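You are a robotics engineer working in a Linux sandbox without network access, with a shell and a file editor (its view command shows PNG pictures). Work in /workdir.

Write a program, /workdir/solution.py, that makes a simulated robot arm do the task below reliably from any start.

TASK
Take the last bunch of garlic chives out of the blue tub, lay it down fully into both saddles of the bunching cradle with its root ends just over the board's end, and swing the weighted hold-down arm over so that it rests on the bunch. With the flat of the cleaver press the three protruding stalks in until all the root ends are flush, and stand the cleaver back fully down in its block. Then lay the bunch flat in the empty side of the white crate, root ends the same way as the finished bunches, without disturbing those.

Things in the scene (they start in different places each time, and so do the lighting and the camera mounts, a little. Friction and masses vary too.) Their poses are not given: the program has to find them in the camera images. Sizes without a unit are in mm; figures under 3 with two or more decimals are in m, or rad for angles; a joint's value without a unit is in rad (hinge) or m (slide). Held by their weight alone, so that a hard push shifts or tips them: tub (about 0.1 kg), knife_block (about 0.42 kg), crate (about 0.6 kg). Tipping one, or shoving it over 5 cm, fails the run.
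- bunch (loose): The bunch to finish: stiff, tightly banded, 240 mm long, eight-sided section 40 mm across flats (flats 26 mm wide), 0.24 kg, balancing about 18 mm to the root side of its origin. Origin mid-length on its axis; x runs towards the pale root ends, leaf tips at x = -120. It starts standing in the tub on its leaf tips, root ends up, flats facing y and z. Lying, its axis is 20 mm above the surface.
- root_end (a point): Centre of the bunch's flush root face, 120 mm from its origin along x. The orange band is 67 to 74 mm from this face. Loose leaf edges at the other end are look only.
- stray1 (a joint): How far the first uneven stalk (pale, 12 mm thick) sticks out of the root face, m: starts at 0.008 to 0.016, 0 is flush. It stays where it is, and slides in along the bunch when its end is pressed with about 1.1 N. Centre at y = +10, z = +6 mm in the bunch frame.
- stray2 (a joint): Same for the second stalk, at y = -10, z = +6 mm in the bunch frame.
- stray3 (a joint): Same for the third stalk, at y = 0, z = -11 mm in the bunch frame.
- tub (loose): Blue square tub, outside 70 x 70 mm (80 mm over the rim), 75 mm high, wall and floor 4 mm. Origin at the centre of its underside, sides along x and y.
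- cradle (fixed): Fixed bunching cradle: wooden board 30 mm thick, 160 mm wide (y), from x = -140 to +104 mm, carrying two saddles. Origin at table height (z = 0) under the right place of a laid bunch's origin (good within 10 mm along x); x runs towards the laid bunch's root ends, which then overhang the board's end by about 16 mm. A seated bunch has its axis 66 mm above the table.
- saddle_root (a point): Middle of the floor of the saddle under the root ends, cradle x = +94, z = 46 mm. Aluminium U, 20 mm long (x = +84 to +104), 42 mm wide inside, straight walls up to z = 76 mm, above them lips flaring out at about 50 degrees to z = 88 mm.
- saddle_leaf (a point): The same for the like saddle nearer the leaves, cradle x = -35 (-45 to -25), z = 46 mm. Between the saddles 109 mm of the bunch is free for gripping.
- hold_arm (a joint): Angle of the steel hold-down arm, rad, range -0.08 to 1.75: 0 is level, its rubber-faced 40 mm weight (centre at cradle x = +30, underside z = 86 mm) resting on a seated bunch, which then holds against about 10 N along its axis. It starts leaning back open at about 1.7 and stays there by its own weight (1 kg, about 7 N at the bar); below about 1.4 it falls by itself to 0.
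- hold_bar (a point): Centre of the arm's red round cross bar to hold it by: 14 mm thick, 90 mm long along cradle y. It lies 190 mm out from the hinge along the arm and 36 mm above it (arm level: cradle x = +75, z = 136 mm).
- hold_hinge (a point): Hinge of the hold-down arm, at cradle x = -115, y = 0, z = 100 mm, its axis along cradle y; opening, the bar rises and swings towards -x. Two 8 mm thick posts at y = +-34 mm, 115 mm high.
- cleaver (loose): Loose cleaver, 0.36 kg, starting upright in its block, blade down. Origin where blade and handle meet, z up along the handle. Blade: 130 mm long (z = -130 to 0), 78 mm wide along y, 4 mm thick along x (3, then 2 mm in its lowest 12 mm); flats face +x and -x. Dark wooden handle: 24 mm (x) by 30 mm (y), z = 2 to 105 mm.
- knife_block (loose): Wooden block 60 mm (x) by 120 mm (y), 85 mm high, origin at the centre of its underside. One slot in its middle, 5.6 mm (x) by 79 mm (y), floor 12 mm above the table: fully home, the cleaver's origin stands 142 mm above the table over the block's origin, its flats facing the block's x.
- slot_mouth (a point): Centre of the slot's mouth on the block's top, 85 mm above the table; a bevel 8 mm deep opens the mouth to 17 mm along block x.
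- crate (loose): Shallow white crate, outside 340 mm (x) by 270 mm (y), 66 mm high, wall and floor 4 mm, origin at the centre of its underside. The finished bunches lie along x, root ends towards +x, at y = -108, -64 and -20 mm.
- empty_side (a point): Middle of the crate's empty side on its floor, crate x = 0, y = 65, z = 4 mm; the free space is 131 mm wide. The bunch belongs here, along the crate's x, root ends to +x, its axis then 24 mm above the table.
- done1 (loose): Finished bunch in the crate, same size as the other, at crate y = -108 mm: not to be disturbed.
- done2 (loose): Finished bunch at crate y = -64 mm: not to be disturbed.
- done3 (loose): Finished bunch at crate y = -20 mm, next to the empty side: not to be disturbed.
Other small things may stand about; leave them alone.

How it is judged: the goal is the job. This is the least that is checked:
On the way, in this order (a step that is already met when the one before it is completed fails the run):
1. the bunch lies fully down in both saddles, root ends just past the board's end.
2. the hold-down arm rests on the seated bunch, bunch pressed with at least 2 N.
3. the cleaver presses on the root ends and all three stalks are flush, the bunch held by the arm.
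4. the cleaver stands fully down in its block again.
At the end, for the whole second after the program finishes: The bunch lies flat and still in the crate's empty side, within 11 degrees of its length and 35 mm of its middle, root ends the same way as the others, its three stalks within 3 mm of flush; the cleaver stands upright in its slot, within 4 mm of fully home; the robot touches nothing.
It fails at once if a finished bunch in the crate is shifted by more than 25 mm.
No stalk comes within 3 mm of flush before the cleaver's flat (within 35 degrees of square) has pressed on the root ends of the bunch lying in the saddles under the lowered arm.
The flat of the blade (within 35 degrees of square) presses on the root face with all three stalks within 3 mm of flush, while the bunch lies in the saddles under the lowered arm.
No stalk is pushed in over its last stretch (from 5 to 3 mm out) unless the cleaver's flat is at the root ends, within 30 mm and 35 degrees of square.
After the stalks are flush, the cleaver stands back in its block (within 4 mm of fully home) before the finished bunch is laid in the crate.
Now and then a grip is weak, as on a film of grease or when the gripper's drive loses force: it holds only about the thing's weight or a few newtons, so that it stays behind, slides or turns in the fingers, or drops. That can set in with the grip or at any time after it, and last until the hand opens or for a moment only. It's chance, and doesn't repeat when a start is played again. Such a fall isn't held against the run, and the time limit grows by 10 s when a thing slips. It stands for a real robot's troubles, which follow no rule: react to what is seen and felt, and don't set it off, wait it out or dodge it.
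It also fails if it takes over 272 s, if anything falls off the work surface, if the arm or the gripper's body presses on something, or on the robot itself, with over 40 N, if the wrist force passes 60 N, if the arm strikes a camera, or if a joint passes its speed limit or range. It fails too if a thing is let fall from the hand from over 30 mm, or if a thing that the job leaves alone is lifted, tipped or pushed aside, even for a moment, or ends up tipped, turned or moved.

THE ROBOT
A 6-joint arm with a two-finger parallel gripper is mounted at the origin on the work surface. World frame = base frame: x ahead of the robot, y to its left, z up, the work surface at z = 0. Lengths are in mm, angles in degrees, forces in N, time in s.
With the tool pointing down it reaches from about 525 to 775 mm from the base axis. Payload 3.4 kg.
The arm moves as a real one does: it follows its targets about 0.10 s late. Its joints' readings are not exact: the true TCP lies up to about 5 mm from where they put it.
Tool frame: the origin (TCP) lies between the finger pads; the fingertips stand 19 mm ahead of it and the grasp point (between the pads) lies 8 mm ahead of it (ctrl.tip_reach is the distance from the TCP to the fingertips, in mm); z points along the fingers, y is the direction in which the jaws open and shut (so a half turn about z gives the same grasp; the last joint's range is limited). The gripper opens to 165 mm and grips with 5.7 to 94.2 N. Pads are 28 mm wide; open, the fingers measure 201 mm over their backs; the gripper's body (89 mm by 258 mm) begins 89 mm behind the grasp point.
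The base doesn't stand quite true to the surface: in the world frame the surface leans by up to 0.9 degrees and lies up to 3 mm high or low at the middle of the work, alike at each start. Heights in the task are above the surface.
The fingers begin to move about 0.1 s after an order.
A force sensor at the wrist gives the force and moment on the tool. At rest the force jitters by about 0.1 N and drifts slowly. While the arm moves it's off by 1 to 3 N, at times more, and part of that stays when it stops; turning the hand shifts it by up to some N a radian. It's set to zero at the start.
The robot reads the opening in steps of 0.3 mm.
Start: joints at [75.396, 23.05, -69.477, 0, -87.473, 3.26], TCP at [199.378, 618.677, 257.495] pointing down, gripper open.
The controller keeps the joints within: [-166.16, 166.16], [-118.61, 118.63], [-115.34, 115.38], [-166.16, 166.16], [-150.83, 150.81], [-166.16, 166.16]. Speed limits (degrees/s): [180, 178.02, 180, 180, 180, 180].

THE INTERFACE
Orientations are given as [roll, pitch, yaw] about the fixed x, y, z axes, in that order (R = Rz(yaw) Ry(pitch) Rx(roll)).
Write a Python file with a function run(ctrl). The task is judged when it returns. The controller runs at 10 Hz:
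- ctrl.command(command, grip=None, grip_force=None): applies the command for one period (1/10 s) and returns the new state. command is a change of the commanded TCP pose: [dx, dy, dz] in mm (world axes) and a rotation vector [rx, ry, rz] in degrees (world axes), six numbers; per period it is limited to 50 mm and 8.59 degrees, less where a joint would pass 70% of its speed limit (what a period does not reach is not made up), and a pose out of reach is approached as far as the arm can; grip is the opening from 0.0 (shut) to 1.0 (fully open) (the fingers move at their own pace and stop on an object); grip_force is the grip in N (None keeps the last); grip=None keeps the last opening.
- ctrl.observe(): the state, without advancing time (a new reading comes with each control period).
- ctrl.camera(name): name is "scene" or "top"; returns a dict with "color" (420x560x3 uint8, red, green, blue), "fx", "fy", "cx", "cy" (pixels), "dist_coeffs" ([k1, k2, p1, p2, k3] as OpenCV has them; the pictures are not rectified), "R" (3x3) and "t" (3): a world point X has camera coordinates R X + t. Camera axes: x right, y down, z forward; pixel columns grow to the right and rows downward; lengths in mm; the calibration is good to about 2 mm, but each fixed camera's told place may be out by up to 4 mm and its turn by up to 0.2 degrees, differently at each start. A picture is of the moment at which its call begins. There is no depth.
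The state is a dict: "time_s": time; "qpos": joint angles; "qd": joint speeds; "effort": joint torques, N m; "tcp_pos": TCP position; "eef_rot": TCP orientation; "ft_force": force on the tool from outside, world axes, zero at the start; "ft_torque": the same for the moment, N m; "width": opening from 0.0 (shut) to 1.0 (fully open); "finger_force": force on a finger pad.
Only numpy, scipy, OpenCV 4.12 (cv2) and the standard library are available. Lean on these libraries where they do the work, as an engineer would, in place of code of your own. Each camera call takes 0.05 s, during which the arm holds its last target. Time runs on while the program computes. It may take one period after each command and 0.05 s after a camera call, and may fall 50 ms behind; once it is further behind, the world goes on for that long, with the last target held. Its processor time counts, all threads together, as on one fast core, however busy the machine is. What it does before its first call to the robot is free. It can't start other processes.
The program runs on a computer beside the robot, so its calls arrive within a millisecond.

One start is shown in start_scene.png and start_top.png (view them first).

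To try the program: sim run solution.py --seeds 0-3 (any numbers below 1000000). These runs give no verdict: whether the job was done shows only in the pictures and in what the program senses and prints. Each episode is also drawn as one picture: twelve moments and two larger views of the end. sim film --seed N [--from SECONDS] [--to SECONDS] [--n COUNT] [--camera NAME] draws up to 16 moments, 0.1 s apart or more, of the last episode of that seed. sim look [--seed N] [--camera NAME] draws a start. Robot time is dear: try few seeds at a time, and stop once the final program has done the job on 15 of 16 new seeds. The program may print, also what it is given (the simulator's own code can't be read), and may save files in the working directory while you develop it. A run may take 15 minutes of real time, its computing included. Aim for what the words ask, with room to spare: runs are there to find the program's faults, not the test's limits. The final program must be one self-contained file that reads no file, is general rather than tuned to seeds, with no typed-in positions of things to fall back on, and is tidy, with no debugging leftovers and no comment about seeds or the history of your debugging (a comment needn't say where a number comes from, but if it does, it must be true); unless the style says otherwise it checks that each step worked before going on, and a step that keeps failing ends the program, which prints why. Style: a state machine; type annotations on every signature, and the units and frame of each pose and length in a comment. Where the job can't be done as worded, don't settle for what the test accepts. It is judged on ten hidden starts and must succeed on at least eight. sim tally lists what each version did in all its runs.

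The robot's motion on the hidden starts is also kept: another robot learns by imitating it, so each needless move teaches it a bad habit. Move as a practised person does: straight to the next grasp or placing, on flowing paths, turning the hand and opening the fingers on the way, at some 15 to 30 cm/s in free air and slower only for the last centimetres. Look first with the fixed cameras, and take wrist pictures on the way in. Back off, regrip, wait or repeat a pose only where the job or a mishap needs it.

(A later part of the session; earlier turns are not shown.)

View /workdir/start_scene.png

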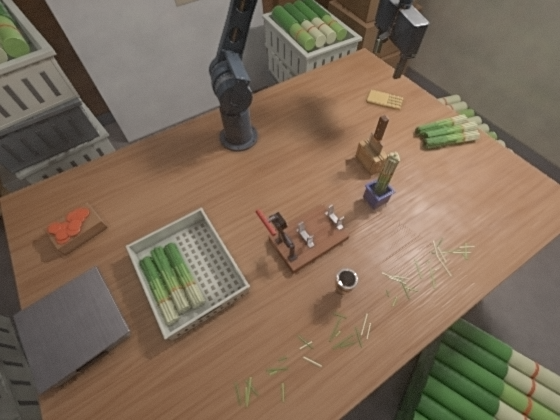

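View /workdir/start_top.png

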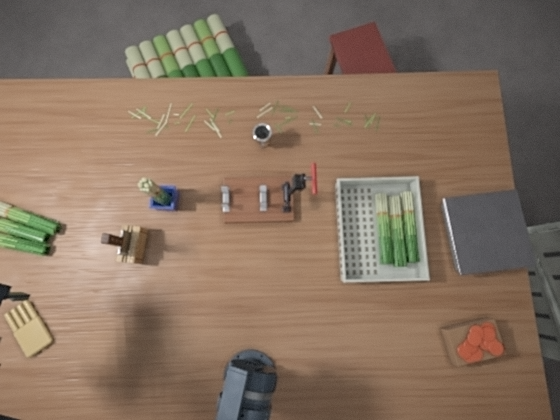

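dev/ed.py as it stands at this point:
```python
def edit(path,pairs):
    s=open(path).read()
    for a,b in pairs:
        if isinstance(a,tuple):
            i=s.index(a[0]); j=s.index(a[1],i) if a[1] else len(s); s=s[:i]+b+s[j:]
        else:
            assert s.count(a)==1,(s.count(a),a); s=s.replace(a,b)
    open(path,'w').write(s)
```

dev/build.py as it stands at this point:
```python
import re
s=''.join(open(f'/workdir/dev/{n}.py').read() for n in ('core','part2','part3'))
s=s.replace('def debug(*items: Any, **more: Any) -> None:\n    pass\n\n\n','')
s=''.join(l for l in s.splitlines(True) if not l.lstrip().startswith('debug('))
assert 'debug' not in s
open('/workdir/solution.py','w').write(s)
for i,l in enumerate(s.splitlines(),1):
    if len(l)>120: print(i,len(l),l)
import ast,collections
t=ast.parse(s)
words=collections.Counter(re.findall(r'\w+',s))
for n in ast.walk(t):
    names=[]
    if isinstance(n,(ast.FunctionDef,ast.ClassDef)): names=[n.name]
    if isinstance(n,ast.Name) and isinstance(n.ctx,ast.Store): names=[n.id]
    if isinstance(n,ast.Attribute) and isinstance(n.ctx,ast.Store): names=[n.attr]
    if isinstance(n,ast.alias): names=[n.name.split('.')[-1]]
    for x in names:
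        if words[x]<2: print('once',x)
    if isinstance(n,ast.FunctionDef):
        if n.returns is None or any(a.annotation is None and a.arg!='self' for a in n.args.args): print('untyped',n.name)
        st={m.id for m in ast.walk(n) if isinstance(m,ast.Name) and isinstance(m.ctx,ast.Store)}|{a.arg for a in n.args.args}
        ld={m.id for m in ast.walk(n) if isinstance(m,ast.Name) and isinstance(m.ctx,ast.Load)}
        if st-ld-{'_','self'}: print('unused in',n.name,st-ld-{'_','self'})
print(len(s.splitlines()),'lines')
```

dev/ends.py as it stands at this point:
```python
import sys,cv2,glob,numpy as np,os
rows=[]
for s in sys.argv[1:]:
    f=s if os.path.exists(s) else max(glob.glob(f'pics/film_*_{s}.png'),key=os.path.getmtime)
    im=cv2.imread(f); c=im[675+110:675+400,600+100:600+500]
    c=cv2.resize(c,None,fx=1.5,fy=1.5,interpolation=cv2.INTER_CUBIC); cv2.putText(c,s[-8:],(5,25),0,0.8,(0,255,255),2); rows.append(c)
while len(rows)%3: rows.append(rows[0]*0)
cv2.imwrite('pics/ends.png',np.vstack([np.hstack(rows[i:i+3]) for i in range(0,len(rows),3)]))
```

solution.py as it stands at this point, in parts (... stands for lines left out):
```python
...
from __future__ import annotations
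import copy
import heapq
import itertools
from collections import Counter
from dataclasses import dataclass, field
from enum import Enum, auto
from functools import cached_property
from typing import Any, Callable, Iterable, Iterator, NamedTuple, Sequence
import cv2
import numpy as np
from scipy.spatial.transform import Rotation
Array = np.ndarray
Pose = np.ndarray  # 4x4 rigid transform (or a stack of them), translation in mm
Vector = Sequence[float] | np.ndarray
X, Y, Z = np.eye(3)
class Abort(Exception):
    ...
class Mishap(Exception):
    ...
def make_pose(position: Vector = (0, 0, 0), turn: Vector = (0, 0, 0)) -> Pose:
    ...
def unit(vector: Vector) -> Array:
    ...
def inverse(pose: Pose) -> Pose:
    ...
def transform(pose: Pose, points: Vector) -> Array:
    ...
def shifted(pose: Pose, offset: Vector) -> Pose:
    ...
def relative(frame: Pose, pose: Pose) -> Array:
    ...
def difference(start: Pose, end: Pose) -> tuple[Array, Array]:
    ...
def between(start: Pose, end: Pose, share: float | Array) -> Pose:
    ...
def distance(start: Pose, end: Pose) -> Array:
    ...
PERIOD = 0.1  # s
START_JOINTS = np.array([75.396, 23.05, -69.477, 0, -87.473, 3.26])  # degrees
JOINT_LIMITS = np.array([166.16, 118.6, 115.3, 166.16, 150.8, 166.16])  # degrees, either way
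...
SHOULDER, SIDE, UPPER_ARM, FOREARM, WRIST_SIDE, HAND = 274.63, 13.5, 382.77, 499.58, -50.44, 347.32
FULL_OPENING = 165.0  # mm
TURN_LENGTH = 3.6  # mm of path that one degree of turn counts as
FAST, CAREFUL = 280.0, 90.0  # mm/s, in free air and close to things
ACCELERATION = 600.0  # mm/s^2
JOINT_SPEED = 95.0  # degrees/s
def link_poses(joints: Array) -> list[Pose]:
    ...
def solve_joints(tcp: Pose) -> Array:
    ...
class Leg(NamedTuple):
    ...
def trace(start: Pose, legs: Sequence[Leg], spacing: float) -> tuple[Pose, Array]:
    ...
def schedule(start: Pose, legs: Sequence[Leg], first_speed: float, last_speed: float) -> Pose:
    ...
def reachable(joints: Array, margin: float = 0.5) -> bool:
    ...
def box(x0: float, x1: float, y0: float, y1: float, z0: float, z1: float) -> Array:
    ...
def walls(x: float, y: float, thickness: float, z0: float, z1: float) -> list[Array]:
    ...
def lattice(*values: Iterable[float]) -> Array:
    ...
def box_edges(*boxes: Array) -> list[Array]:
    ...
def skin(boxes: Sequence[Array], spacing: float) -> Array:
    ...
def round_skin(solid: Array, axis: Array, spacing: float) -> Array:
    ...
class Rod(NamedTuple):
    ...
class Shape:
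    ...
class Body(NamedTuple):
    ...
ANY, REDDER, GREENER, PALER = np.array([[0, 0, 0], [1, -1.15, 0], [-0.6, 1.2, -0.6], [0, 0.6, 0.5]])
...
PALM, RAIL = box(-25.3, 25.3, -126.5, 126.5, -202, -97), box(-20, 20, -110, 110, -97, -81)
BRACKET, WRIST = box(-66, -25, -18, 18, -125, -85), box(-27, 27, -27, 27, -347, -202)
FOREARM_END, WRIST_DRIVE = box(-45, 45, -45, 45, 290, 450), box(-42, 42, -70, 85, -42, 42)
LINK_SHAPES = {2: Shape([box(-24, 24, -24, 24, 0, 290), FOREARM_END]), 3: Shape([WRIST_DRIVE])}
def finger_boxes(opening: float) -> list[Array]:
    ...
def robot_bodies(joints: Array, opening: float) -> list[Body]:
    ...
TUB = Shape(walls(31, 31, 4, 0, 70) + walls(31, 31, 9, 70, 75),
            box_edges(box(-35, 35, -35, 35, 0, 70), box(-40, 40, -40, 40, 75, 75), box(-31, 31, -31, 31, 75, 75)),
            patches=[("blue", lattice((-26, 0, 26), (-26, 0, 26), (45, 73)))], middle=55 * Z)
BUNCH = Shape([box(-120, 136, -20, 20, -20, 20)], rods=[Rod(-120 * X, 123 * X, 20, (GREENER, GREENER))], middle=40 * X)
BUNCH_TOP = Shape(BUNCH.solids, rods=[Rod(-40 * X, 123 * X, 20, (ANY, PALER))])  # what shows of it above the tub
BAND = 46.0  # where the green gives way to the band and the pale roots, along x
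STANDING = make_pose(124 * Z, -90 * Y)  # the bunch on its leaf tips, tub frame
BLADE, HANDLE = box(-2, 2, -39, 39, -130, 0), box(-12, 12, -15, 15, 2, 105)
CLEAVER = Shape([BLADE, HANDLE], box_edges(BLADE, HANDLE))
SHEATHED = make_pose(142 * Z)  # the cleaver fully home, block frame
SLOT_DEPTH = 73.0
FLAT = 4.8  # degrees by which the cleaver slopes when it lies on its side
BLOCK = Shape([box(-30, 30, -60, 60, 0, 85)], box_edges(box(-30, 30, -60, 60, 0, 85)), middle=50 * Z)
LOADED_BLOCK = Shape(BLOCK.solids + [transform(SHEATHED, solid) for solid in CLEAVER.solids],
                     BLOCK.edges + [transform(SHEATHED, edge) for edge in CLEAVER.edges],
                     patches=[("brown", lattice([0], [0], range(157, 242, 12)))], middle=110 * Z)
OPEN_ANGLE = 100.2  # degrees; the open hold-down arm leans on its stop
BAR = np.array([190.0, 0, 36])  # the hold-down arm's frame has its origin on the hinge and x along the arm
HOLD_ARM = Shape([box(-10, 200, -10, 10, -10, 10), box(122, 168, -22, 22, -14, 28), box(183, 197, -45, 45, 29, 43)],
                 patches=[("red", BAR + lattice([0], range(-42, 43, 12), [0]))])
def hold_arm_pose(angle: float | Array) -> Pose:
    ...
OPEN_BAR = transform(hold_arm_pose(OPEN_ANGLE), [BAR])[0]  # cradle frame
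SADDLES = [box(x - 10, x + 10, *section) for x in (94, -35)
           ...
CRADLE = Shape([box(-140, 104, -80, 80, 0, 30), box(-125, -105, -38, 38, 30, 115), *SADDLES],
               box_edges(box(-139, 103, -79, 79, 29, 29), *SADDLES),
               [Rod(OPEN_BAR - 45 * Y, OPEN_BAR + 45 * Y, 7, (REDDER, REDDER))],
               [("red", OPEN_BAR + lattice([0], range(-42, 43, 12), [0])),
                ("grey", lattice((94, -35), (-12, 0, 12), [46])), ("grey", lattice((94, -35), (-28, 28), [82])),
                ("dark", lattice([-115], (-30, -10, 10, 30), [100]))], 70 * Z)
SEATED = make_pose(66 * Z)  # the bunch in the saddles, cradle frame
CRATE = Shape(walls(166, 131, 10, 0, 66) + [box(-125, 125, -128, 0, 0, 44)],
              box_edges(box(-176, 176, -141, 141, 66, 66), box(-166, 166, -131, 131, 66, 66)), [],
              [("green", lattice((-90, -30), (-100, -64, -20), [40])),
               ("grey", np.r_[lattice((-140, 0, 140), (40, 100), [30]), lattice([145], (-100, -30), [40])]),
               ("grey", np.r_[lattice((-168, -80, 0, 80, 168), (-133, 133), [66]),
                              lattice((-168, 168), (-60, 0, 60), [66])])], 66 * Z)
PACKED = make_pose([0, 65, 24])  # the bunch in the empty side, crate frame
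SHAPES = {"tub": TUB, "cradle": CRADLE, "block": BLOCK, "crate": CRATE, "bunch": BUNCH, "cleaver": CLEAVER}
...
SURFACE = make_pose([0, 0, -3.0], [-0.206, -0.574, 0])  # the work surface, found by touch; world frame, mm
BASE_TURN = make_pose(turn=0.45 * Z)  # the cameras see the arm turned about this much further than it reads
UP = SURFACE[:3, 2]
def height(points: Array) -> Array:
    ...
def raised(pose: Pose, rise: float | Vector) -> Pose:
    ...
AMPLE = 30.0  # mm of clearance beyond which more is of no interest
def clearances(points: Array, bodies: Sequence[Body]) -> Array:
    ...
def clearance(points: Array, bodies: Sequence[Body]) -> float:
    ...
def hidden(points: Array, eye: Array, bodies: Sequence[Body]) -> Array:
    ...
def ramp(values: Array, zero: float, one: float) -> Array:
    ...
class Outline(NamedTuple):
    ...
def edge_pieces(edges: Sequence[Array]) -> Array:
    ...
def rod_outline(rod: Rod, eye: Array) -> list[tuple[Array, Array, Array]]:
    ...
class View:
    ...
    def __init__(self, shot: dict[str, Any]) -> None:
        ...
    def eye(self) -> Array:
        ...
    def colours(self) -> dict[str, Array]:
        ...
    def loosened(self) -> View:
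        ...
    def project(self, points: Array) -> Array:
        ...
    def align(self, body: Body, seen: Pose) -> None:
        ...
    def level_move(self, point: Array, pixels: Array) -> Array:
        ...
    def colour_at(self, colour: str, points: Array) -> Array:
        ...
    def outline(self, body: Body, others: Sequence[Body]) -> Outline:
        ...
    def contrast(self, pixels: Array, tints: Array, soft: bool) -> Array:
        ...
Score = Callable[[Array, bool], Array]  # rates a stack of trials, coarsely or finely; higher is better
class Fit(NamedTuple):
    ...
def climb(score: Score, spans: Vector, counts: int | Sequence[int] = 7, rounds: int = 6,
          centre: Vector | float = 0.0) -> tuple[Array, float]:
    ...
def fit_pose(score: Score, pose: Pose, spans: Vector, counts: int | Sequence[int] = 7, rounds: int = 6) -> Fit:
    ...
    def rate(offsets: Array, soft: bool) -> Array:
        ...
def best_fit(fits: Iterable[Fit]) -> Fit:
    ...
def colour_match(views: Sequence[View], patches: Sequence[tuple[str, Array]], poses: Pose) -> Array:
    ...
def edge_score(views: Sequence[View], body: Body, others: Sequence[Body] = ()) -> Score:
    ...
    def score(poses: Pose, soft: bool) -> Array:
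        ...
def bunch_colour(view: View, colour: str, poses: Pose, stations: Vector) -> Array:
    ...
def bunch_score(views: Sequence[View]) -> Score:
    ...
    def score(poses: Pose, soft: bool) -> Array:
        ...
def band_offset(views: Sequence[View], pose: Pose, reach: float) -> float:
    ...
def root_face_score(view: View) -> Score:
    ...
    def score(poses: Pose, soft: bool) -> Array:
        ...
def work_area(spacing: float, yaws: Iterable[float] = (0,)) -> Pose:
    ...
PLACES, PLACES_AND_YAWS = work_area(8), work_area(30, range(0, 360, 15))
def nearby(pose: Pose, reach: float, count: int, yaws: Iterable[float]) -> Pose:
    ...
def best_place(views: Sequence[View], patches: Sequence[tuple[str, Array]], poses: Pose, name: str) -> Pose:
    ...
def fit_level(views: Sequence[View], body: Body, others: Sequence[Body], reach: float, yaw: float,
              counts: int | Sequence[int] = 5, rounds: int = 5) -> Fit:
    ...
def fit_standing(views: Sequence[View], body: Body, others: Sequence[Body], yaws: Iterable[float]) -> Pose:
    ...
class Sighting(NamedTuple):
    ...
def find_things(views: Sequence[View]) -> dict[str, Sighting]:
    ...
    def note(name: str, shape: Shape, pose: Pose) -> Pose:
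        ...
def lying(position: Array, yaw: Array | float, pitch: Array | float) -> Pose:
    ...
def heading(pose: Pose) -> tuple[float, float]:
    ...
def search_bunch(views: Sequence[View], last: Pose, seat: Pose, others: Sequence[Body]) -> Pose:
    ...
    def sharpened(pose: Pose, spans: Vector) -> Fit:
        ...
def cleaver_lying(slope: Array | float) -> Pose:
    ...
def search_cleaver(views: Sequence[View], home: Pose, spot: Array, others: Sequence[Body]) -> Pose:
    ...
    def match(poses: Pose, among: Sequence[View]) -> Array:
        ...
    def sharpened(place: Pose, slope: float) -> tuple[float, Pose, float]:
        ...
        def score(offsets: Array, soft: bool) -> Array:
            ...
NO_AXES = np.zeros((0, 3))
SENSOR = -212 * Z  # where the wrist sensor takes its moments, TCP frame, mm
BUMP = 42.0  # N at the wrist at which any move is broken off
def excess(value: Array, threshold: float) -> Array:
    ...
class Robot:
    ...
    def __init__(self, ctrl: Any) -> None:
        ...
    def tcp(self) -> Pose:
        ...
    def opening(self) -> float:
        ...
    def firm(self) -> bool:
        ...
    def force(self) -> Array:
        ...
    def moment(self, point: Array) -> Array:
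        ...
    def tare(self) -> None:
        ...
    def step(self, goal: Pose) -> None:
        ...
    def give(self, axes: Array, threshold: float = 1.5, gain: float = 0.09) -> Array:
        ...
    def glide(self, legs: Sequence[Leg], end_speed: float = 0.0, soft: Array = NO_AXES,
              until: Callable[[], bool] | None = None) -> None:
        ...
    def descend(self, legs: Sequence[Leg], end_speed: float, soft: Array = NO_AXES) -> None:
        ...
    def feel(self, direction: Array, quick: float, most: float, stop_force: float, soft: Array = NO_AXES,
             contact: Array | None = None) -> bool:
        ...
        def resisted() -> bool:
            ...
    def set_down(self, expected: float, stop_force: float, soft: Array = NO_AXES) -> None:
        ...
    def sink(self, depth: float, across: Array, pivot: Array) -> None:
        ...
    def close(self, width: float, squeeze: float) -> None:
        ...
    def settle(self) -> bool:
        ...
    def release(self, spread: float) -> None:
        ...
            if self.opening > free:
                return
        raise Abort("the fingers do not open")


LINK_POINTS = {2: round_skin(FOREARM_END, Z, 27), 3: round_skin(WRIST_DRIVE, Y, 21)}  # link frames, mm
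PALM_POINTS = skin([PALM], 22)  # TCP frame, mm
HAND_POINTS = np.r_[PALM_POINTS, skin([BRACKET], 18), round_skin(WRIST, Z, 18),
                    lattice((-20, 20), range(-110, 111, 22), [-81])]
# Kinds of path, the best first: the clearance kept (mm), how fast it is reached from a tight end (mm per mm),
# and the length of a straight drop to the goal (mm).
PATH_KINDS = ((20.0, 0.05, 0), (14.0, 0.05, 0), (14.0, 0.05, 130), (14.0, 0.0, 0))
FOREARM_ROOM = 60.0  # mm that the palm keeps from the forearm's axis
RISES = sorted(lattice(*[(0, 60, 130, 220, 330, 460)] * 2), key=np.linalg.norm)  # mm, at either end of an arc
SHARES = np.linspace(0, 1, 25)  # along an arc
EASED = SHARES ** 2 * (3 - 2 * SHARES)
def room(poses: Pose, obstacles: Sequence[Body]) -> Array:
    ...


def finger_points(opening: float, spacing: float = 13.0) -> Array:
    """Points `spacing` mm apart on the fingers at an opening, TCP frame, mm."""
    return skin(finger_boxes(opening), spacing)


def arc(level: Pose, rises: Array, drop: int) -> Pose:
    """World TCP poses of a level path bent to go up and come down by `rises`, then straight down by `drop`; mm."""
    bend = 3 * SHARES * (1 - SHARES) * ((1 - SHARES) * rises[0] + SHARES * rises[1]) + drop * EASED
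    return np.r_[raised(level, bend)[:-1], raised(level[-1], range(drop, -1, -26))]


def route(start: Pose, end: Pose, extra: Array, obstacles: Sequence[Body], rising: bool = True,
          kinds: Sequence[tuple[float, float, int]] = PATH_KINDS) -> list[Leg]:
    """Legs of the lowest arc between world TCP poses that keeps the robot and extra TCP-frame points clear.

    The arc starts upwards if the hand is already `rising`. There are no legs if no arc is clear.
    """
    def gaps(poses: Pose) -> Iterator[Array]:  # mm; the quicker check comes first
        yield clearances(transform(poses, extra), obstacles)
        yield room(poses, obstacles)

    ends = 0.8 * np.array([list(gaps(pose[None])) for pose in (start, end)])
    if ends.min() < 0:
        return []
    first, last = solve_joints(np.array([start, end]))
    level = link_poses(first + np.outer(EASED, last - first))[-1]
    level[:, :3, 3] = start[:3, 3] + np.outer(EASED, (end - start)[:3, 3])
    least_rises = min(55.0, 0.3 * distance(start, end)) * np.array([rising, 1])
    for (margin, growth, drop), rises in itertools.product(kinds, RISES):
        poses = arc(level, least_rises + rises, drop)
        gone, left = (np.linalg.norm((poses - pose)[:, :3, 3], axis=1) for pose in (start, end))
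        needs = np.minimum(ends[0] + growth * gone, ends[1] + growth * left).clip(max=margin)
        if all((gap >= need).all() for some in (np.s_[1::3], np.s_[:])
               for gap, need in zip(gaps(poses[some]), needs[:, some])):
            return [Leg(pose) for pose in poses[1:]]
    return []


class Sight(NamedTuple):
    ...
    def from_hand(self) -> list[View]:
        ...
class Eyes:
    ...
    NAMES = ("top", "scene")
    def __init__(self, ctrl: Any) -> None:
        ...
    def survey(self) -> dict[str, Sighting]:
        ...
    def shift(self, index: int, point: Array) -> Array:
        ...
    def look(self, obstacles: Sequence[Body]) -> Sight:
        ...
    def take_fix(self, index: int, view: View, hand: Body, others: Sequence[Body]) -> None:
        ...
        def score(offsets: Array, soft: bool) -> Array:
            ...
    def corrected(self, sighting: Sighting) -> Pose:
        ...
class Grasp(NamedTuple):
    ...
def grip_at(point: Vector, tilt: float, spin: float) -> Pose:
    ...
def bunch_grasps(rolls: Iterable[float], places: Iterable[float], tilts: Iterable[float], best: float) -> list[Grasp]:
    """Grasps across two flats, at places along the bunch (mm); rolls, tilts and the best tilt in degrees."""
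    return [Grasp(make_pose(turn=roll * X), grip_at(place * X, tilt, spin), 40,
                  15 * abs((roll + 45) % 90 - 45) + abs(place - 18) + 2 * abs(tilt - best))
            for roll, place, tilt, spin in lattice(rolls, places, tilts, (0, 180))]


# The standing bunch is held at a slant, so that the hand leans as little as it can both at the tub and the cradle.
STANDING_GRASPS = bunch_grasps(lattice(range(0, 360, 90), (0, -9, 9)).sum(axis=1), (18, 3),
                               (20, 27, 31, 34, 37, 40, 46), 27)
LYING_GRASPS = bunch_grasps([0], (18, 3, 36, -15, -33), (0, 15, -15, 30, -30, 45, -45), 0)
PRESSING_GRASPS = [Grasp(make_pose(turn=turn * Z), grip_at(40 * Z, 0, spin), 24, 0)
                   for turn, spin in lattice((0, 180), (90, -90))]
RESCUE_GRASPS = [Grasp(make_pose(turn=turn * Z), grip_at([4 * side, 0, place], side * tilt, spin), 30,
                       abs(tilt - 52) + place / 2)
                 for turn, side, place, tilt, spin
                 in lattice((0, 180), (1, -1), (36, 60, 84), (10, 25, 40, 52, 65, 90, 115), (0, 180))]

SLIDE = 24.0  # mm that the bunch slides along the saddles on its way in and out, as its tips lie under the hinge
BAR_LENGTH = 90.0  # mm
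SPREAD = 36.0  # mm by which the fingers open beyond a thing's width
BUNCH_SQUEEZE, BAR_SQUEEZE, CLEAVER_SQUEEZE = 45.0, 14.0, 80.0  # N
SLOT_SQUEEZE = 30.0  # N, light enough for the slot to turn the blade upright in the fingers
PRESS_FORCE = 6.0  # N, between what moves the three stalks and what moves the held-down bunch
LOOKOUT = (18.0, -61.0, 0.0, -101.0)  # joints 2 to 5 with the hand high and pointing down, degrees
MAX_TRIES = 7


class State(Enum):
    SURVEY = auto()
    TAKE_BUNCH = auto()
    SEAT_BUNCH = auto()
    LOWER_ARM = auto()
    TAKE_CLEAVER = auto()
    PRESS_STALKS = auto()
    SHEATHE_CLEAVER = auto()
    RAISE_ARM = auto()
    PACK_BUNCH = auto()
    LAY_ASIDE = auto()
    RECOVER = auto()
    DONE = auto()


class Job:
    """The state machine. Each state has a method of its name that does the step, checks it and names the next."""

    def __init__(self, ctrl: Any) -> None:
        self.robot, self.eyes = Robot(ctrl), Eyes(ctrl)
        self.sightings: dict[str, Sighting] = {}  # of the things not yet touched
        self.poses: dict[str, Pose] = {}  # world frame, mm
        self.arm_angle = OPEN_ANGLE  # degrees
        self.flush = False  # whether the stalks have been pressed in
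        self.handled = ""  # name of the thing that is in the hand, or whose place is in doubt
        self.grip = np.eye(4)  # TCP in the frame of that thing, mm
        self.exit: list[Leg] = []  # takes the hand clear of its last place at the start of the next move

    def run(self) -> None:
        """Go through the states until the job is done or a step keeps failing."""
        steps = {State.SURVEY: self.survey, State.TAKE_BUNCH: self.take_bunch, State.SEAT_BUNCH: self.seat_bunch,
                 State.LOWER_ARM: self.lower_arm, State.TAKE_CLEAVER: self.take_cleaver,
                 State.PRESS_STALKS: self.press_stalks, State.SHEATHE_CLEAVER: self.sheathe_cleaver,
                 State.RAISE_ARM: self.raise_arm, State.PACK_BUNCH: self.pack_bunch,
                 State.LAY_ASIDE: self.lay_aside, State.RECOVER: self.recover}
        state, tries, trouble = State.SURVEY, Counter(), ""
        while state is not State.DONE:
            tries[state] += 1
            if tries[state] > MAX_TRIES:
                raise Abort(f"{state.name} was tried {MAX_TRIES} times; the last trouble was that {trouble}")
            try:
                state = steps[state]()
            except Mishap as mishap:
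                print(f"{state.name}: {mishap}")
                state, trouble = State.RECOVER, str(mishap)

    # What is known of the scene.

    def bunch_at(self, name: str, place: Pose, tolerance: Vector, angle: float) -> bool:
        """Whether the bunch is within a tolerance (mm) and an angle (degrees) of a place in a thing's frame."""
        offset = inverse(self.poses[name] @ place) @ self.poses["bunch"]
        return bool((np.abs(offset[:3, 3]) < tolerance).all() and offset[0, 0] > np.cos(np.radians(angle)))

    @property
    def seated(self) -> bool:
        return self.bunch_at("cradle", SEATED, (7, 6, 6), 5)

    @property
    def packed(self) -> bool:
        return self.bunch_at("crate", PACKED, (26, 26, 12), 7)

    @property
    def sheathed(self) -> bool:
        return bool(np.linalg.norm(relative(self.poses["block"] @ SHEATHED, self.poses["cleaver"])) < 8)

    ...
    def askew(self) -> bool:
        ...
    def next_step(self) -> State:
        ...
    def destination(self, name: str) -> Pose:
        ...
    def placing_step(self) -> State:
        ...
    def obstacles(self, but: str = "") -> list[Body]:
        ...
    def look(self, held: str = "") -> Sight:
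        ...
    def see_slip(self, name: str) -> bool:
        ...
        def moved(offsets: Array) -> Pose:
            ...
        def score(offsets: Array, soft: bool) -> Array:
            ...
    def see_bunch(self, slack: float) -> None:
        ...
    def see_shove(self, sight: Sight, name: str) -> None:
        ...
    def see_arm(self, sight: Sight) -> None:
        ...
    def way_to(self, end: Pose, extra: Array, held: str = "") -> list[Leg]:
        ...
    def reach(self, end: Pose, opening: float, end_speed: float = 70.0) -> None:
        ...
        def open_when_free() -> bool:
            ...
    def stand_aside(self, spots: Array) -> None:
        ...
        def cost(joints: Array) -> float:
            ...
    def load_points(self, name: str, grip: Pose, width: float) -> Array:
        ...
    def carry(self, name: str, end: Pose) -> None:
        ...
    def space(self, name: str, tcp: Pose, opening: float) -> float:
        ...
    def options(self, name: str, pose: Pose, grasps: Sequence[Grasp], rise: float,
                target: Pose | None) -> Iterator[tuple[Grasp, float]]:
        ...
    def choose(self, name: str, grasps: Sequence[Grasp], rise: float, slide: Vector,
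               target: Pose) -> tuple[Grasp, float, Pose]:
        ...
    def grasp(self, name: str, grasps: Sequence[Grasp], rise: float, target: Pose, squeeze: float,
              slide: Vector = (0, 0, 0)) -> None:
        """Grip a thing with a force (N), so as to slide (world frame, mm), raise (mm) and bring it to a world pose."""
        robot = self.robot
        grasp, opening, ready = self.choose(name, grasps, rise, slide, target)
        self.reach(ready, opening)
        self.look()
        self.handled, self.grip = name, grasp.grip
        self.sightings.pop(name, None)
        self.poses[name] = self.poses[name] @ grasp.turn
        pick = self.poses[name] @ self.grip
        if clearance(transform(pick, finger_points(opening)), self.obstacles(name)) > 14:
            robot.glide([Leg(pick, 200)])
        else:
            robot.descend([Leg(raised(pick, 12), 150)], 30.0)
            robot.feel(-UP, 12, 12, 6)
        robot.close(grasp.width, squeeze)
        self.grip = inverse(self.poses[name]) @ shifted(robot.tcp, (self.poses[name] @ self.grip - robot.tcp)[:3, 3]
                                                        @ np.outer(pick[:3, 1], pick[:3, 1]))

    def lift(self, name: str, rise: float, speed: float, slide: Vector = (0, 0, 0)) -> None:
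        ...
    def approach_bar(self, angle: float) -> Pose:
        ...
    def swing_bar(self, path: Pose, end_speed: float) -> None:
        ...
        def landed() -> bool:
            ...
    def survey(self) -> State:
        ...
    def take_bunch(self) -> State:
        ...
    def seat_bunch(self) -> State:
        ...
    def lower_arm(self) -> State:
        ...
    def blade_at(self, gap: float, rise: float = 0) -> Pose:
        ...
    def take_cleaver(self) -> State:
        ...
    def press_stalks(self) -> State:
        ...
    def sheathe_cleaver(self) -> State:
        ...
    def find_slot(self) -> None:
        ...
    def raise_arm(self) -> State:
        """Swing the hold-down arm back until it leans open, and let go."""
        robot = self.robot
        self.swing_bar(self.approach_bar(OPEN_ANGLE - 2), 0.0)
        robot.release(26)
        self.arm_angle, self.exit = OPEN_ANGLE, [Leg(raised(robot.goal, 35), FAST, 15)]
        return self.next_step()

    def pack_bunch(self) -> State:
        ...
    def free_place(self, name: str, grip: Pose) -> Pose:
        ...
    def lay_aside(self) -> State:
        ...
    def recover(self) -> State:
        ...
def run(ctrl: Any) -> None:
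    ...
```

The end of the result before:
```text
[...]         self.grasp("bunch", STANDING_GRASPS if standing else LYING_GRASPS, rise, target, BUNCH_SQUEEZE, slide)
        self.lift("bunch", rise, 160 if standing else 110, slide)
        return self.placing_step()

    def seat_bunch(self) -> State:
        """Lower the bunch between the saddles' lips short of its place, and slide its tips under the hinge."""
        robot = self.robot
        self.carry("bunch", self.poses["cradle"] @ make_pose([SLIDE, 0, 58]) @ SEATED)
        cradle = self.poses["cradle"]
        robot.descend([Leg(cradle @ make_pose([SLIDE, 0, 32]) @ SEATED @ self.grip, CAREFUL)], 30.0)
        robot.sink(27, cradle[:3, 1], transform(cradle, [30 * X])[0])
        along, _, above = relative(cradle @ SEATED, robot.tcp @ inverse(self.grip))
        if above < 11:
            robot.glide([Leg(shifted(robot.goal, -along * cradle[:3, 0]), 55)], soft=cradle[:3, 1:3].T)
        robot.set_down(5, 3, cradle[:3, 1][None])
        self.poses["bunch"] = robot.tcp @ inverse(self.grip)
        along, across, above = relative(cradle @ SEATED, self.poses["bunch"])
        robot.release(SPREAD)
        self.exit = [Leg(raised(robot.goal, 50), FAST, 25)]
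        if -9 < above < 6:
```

```bash
cd /workdir && python3 - <<'E'
import sys; sys.path.insert(0,'dev')
from ed import edit
edit('dev/part3.py',[
('''def arc(level: Pose, rises: Array, drop: int) -> Pose:
    """World TCP poses of a level path bent to go up and come down by `rises`, then straight down by `drop`; mm."""''',
'''def arc(line: Pose, rises: Array, drop: int) -> Pose:
    """A line of world TCP poses bent to go up and come down by `rises`, and then straight down by `drop`; mm."""'''),
("np.r_[raised(level, bend)[:-1], raised(level[-1], range","np.r_[raised(line, bend)[:-1], raised(line[-1], range"),
("    level = link_poses(first","    line = link_poses(first"),
("    level[:, :3, 3] =","    line[:, :3, 3] ="),
("poses = arc(level,","poses = arc(line,"),
("""        self.grip = inverse(self.poses[name]) @ shifted(robot.tcp, (self.poses[name] @ self.grip - robot.tcp)[:3, 3]
                                                        @ np.outer(pick[:3, 1], pick[:3, 1]))
""","""        jaws = pick[:3, 1]  # along them the thing is now centred; otherwise it is where it was seen
        self.grip = inverse(self.poses[name]) @ shifted(robot.tcp, ((pick - robot.tcp)[:3, 3] @ jaws) * jaws)
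"""),
("""        self.swing_bar(self.approach_bar(OPEN_ANGLE - 2), 0.0)
        robot.release(26)
""","""        path = self.approach_bar(OPEN_ANGLE - 2)
        self.swing_bar(path, 0.0)
        debug("opened", float(distance(robot.tcp, path[-1])))
        if distance(robot.tcp, path[-1]) > 30:
            raise Mishap("the hold-down arm did not swing fully open")
        robot.release(26)
"""),
("HAND_POINTS = np.r_[PALM_POINTS, skin([BRACKET], 18), round_skin(WRIST, Z, 18),\n                    lattice((-20, 20), range(-110, 111, 22), [-81])]\n",
 "HAND_POINTS = np.r_[PALM_POINTS, skin([BRACKET], 18), round_skin(WRIST, Z, 18),\n                    lattice((-20, 20), range(-110, 111, 22), [-81])]  # TCP frame, mm\n"),
("LYING_GRASPS = bunch_grasps(","# Grasps for the lying bunch, the cleaver in its block, and the fallen cleaver; mm and degrees in the thing's frame.\nLYING_GRASPS = bunch_grasps("),
("    def seated(self) -> bool:\n","    def seated(self) -> bool:\n        \"\"\"Whether the bunch lies in its place in the saddles.\"\"\"\n"),
("    def packed(self) -> bool:\n","    def packed(self) -> bool:\n        \"\"\"Whether the bunch lies in its place in the crate.\"\"\"\n"),
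("    def sheathed(self) -> bool:\n","    def sheathed(self) -> bool:\n        \"\"\"Whether the cleaver stands in its slot.\"\"\"\n"),
])
E
cat dev/core.py dev/part2.py dev/part3.py > dev/lib.py; python3 dev/mc.py "range(2000,2016)"; python3 dev/build.py; md5sum solution.py; sim run solution.py --seeds 200-203
```

```text
0 bad of 16 time [41.  42.6 44.1 44.1]
no-target choices [] along fingers 4
cpu [0.7 0.7 1.2 1.5]
least [(12, 'LOWER_ARM', 2007), (12, 'LOWER_ARM', 2013), (12, 'SEAT_BUNCH', 2009), (18, 'LOWER_ARM', 2000), (18, 'LOWER_ARM', 2004), (27, 'PACK_BUNCH', 2010), (28, 'PACK_BUNCH', 2006), (29, 'RAISE_ARM', 2001), (29, 'RAISE_ARM', 2002), (29, 'RAISE_ARM', 2003), (29, 'RAISE_ARM', 2005), (29, 'RAISE_ARM', 2008), (29, 'RAISE_ARM', 2011), (29, 'RAISE_ARM', 2012)]
[ 77.9  70.8 109.9  76.4 134.8 158.5]
once annotations
once numpy
unused in score {'soft'}
unused in score {'soft'}
1721 lines
62ab4a4e4dd9b9c1b01803164e6b7bb6  solution.py
seed 200: ran (53.44 s, 1.34 s of it while the program computed)
  peaks (forces smoothed over 0.04 s; joint_speed as a share of its limit): {'wrist_N': 22.3, 'joint_speed': 0.35}
  printed:
    Done.
seed 201: ran (53.71 s, 1.41 s of it while the program computed)
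  peaks (forces smoothed over 0.04 s; joint_speed as a share of its limit): {'wrist_N': 21.63, 'joint_speed': 0.31}
  printed:
    Done.
seed 202: ran (53.88 s, 1.38 s of it while the program computed)
  peaks (forces smoothed over 0.04 s; joint_speed as a share of its limit): {'wrist_N': 20.59, 'joint_speed': 0.33}
  printed:
    Done.
seed 203: ran (53.94 s, 1.34 s of it while the program computed)
  peaks (forces smoothed over 0.04 s; joint_speed as a share of its limit): {'wrist_N': 23.46, 'joint_speed': 0.31}
  printed:
    Done.
seed 200 drawn, picture: /workdir/pics/film_91_200.png
seed 201 drawn, picture: /workdir/pics/film_91_201.png
seed 202 drawn, picture: /workdir/pics/film_91_202.png
seed 203 drawn, picture: /workdir/pics/film_91_203.png
4 run
```

```bash
cd /workdir && sim run solution.py --seeds 204-207
```

```text
seed 204: ran (52.07 s, 1.27 s of it while the program computed)
  peaks (forces smoothed over 0.04 s; joint_speed as a share of its limit): {'wrist_N': 21.24, 'joint_speed': 0.31}
  printed:
    Done.
seed 205: ran (55.9 s, 1.4 s of it while the program computed)
  peaks (forces smoothed over 0.04 s; joint_speed as a share of its limit): {'wrist_N': 19.89, 'joint_speed': 0.32}
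  printed:
    The bunch did not come along; gripping it again.
    The cleaver did not come along; gripping it again.
    Done.
seed 206: ran (52.05 s, 1.55 s of it while the program computed)
  peaks (forces smoothed over 0.04 s; joint_speed as a share of its limit): {'wrist_N': 22.13, 'joint_speed': 0.38}
  printed:
    Done.
seed 207: ran (53.68 s, 1.38 s of it while the program computed)
  peaks (forces smoothed over 0.04 s; joint_speed as a share of its limit): {'wrist_N': 22.39, 'joint_speed': 0.31}
  printed:
    Done.
seed 204 drawn, picture: /workdir/pics/film_95_204.png
seed 205 drawn, picture: /workdir/pics/film_95_205.png
seed 206 drawn, picture: /workdir/pics/film_95_206.png
seed 207 drawn, picture: /workdir/pics/film_95_207.png
4 run
```

```bash
cd /workdir && sim run solution.py --seeds 208-211; python3 dev/ends.py 200 201 202 203 204 205 206 207 208 209 210 211
```

View /workdir/pics/ends.png

```text
seed 208: ran (52.84 s, 1.24 s of it while the program computed)
  peaks (forces smoothed over 0.04 s; joint_speed as a share of its limit): {'wrist_N': 20.07, 'joint_speed': 0.35}
  printed:
    Done.
seed 209: ran (53.83 s, 1.23 s of it while the program computed)
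  peaks (forces smoothed over 0.04 s; joint_speed as a share of its limit): {'wrist_N': 22.97, 'joint_speed': 0.34}
  printed:
    Done.
seed 210: ran (53.33 s, 1.23 s of it while the program computed)
  peaks (forces smoothed over 0.04 s; joint_speed as a share of its limit): {'wrist_N': 22.6, 'joint_speed': 0.33}
  printed:
    Done.
seed 211: ran (51.68 s, 1.38 s of it while the program computed)
  peaks (forces smoothed over 0.04 s; joint_speed as a share of its limit): {'wrist_N': 22.25, 'joint_speed': 0.4}
  printed:
    Done.
seed 208 drawn, picture: /workdir/pics/film_99_208.png
seed 209 drawn, picture: /workdir/pics/film_99_209.png
seed 210 drawn, picture: /workdir/pics/film_99_210.png
seed 211 drawn, picture: /workdir/pics/film_99_211.png
4 run
```

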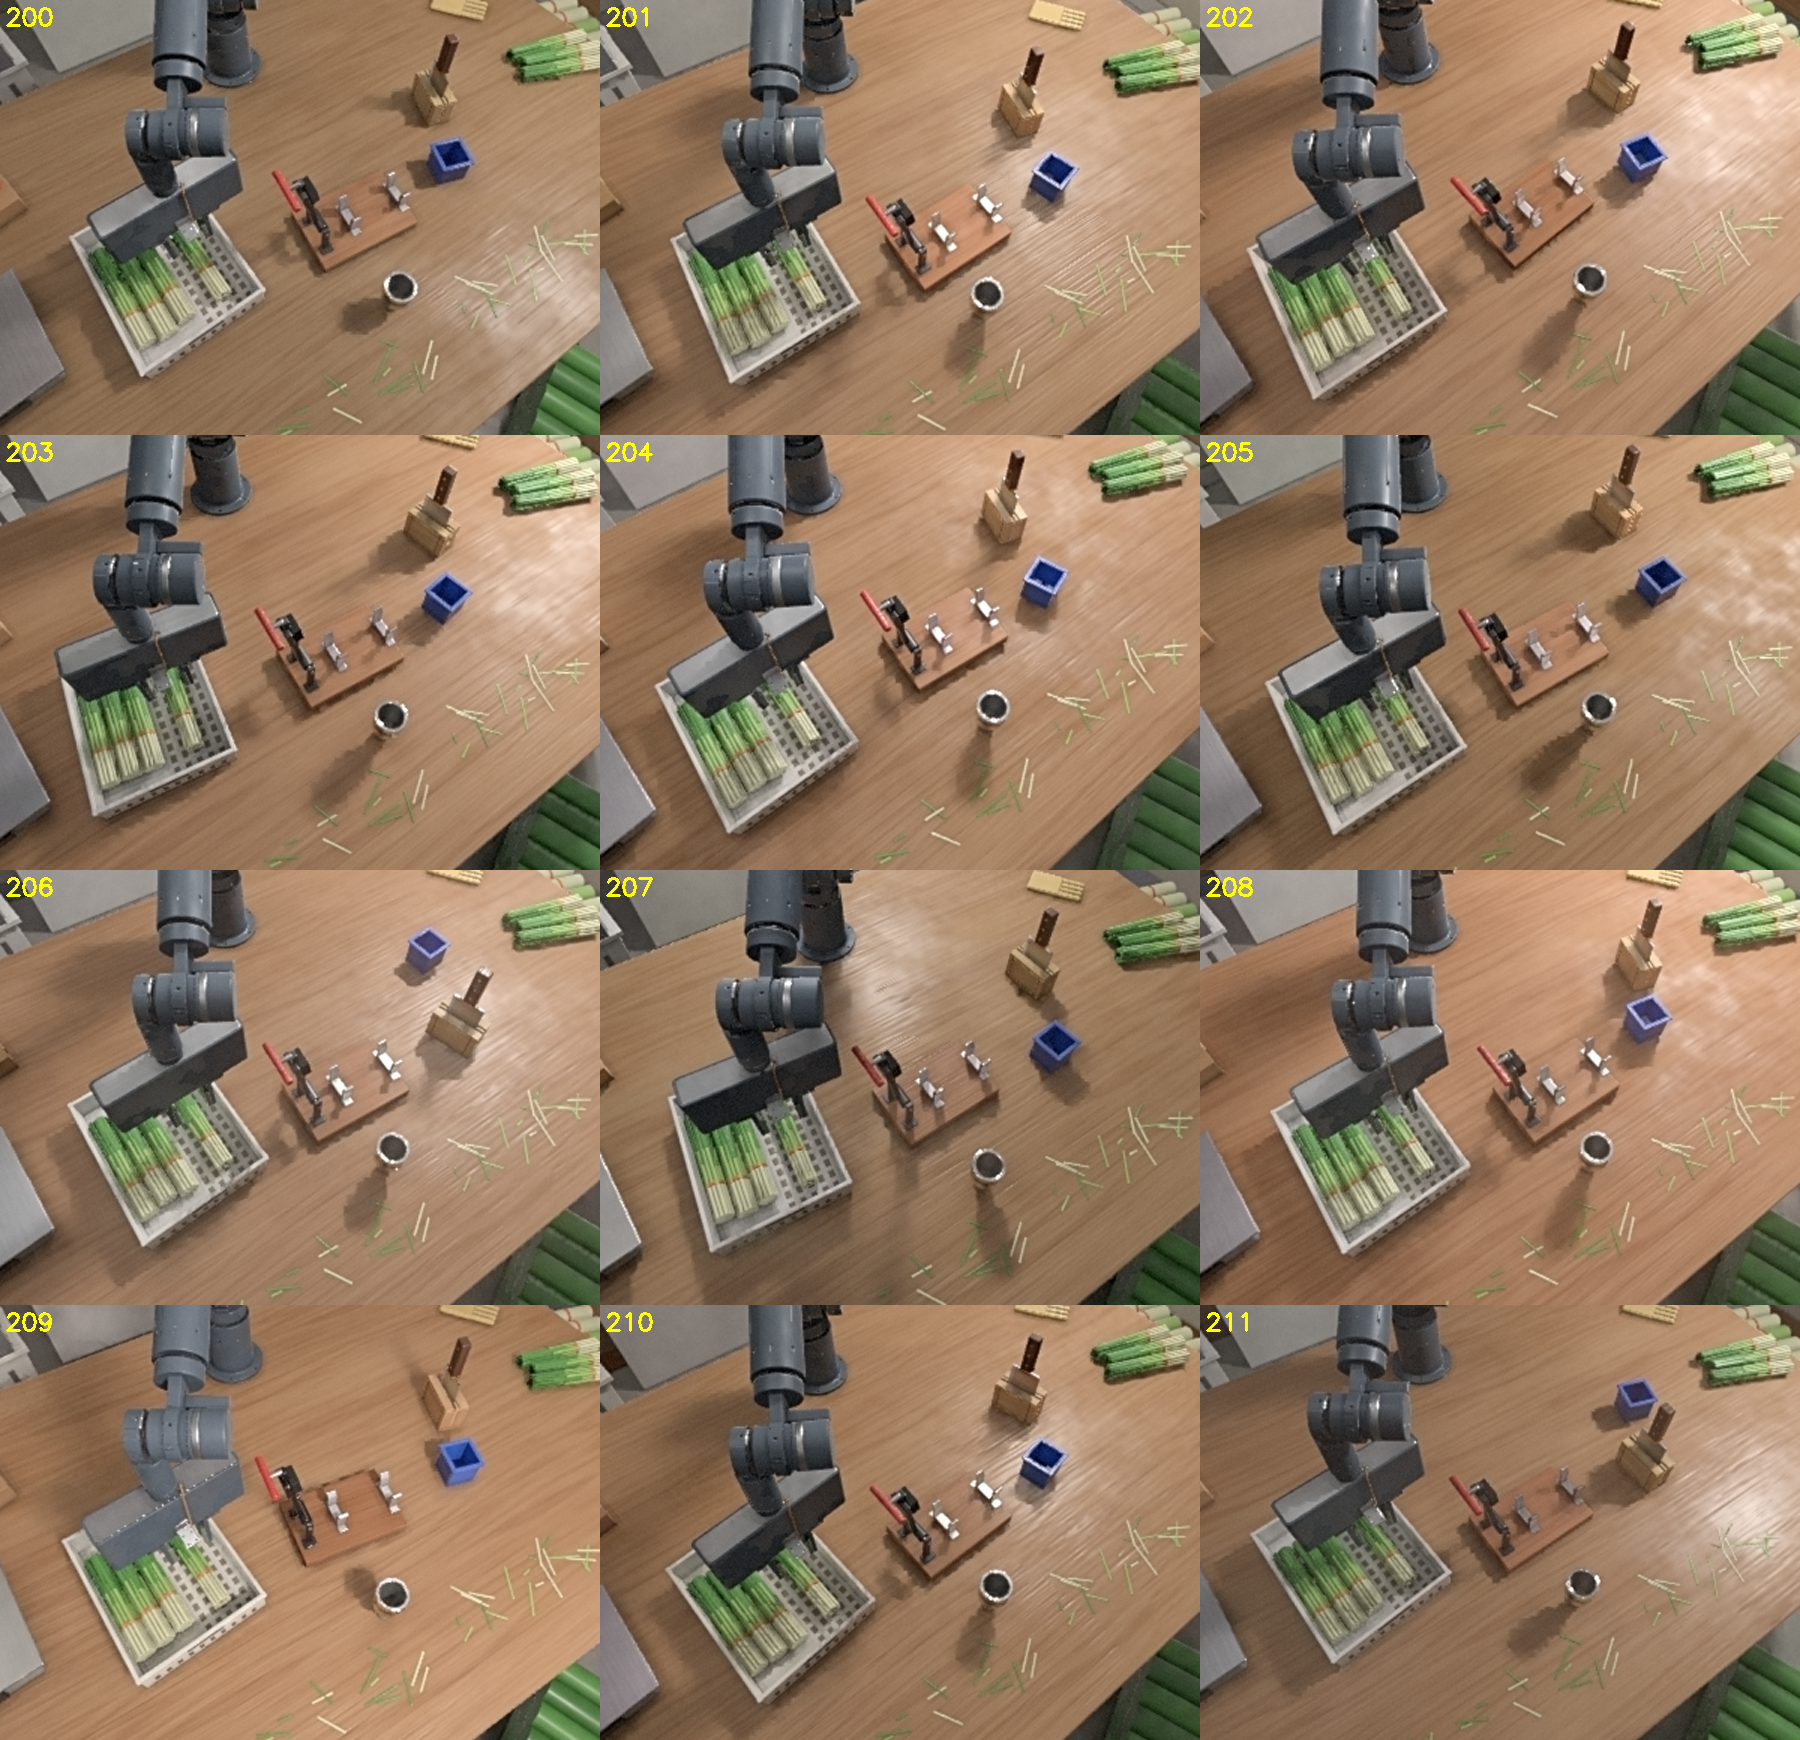

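```bash
cd /workdir && sim run solution.py --seeds 212-215; python3 dev/ends.py 212 213 214 215; sim tally | tail -8; md5sum solution.py
```

View /workdir/pics/ends.png

```text
seed 212: ran (51.3 s, 1.2 s of it while the program computed)
  peaks (forces smoothed over 0.04 s; joint_speed as a share of its limit): {'wrist_N': 21.98, 'joint_speed': 0.28}
  printed:
    Done.
seed 213: ran (53.63 s, 1.23 s of it while the program computed)
  peaks (forces smoothed over 0.04 s; joint_speed as a share of its limit): {'wrist_N': 21.6, 'joint_speed': 0.33}
  printed:
    Done.
seed 214: ran (51.85 s, 1.65 s of it while the program computed)
  peaks (forces smoothed over 0.04 s; joint_speed as a share of its limit): {'wrist_N': 21.0, 'joint_speed': 0.32}
  printed:
    Done.
seed 215: ran (52.46 s, 1.26 s of it while the program computed)
  peaks (forces smoothed over 0.04 s; joint_speed as a share of its limit): {'wrist_N': 34.87, 'joint_speed': 0.31}
  printed:
    Done.
seed 212 drawn, picture: /workdir/pics/film_103_212.png
seed 213 drawn, picture: /workdir/pics/film_103_213.png
seed 214 drawn, picture: /workdir/pics/film_103_214.png
seed 215 drawn, picture: /workdir/pics/film_103_215.png
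4 run
version 16, dev/try.py: 4 runs, on seeds 5-7,9; peak wrist force 36 N, highest fall 114 mm, largest shift of a thing to be left alone 4 mm
version 17, dev/try.py: 2 runs, on seeds 6-7; peak wrist force 60 N, highest fall 107 mm, largest shift of a thing to be left alone 0 mm
version 18, dev/try.py: 1 runs, on seeds 7; peak wrist force 33 N, highest fall 48 mm, largest shift of a thing to be left alone 0 mm
version 19, solution.py: 12 runs, on seeds 100-111; peak wrist force 25 N, highest fall 3 mm, largest shift of a thing to be left alone 0 mm
version 20, dev/try.py: 2 runs, on seeds 102-103; peak wrist force 23 N, highest fall 0 mm, largest shift of a thing to be left alone 0 mm
version 21, dev/try.py: 2 runs, on seeds 7,110; peak wrist force 50 N, highest fall 38 mm, largest shift of a thing to be left alone 0 mm
version 22, dev/try.py: 1 runs, on seeds 7; peak wrist force 25 N, highest fall 38 mm, largest shift of a thing to be left alone 0 mm
version 23, solution.py as it stands: 16 runs, on seeds 200-215; peak wrist force 35 N, highest fall 0 mm, largest shift of a thing to be left alone 0 mm
62ab4a4e4dd9b9c1b01803164e6b7bb6  solution.py
```

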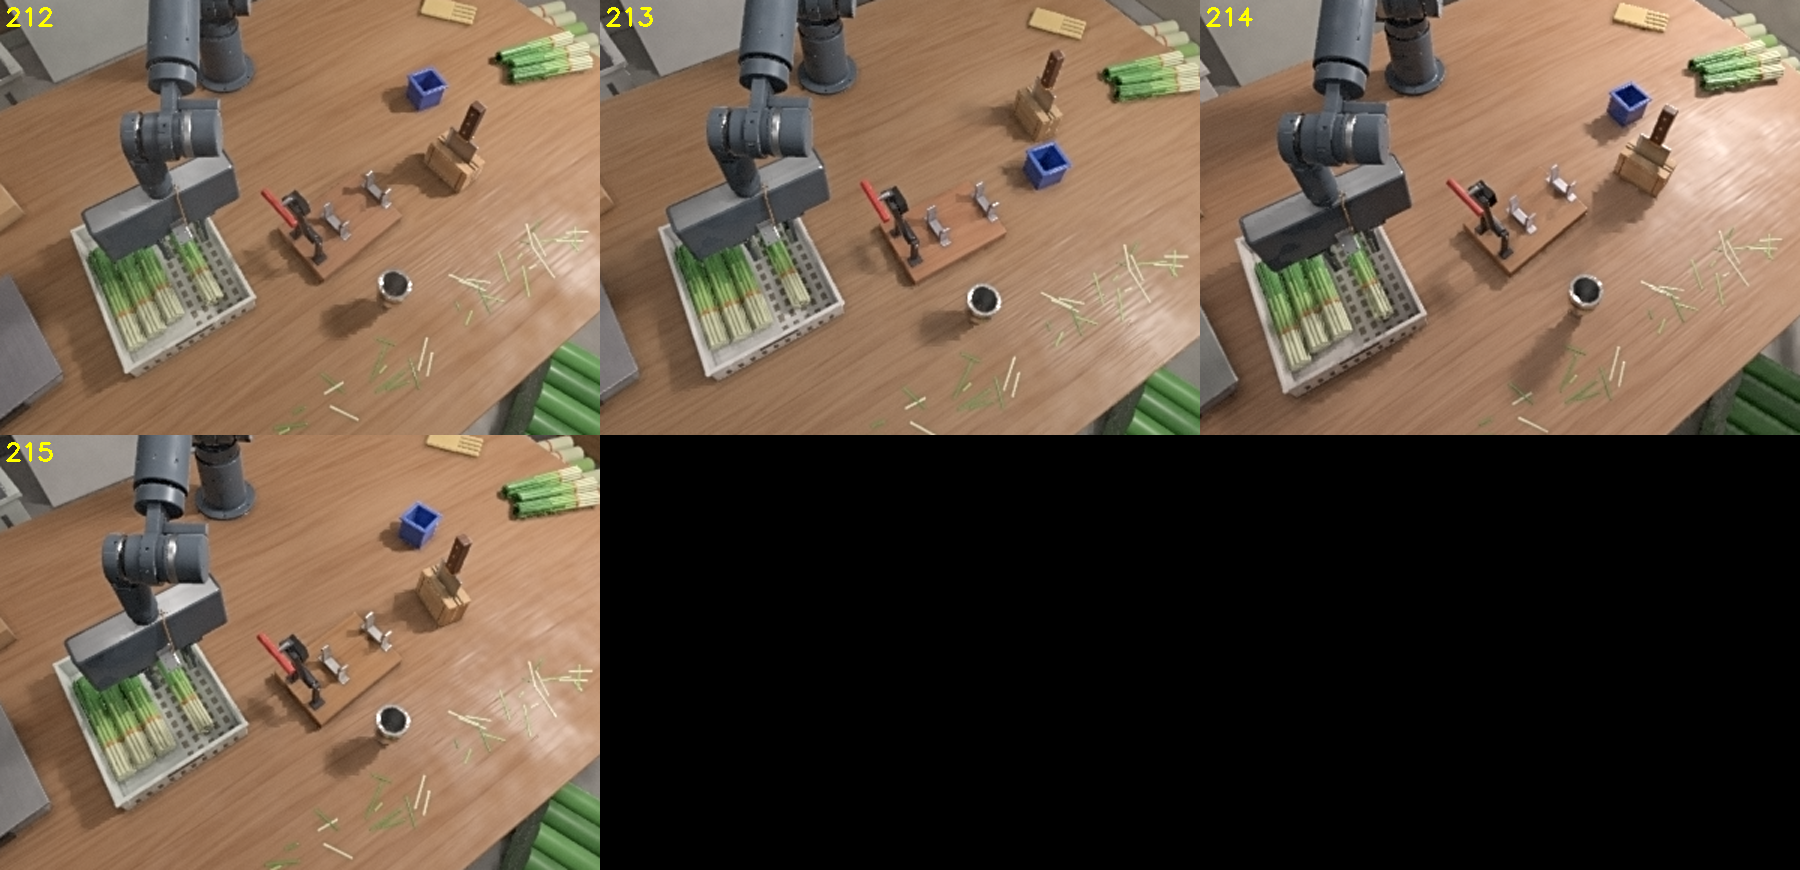

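```bash
cd /workdir && sim film --seed 215 --from 4 --to 34 --n 16 --camera scene; grep -n -i "debug\|seed\|pickle\|open(" solution.py; grep -n "^import\|^from" solution.py
```

```text
picture: /workdir/pics/part_2_215.png
15:from __future__ import annotations
17:import copy
18:import heapq
19:import itertools
20:from collections import Counter
21:from dataclasses import dataclass, field
22:from enum import Enum, auto
23:from functools import cached_property
24:from typing import Any, Callable, Iterable, Iterator, NamedTuple, Sequence
26:import cv2
27:import numpy as np
28:from scipy.spatial.transform import Rotation
```

View /workdir/pics/part_2_215.png

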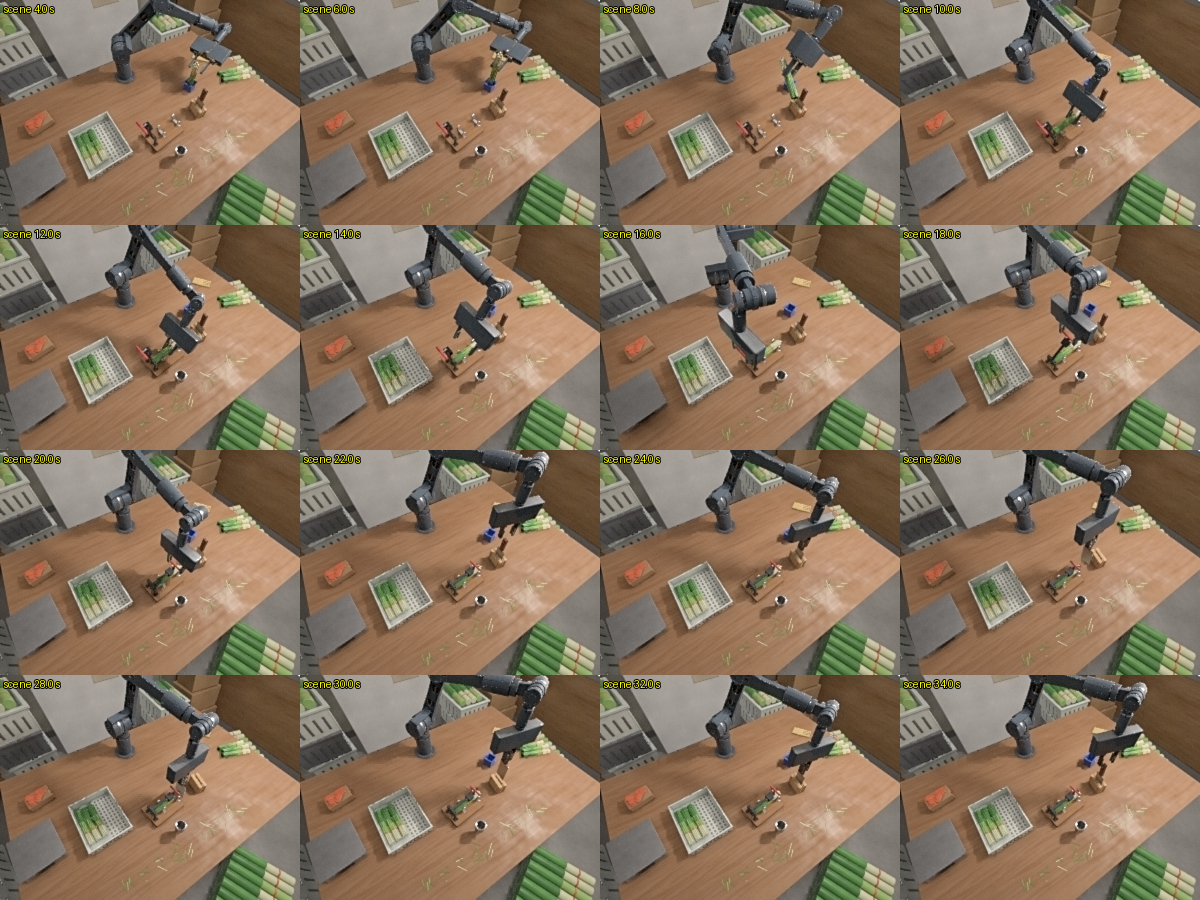

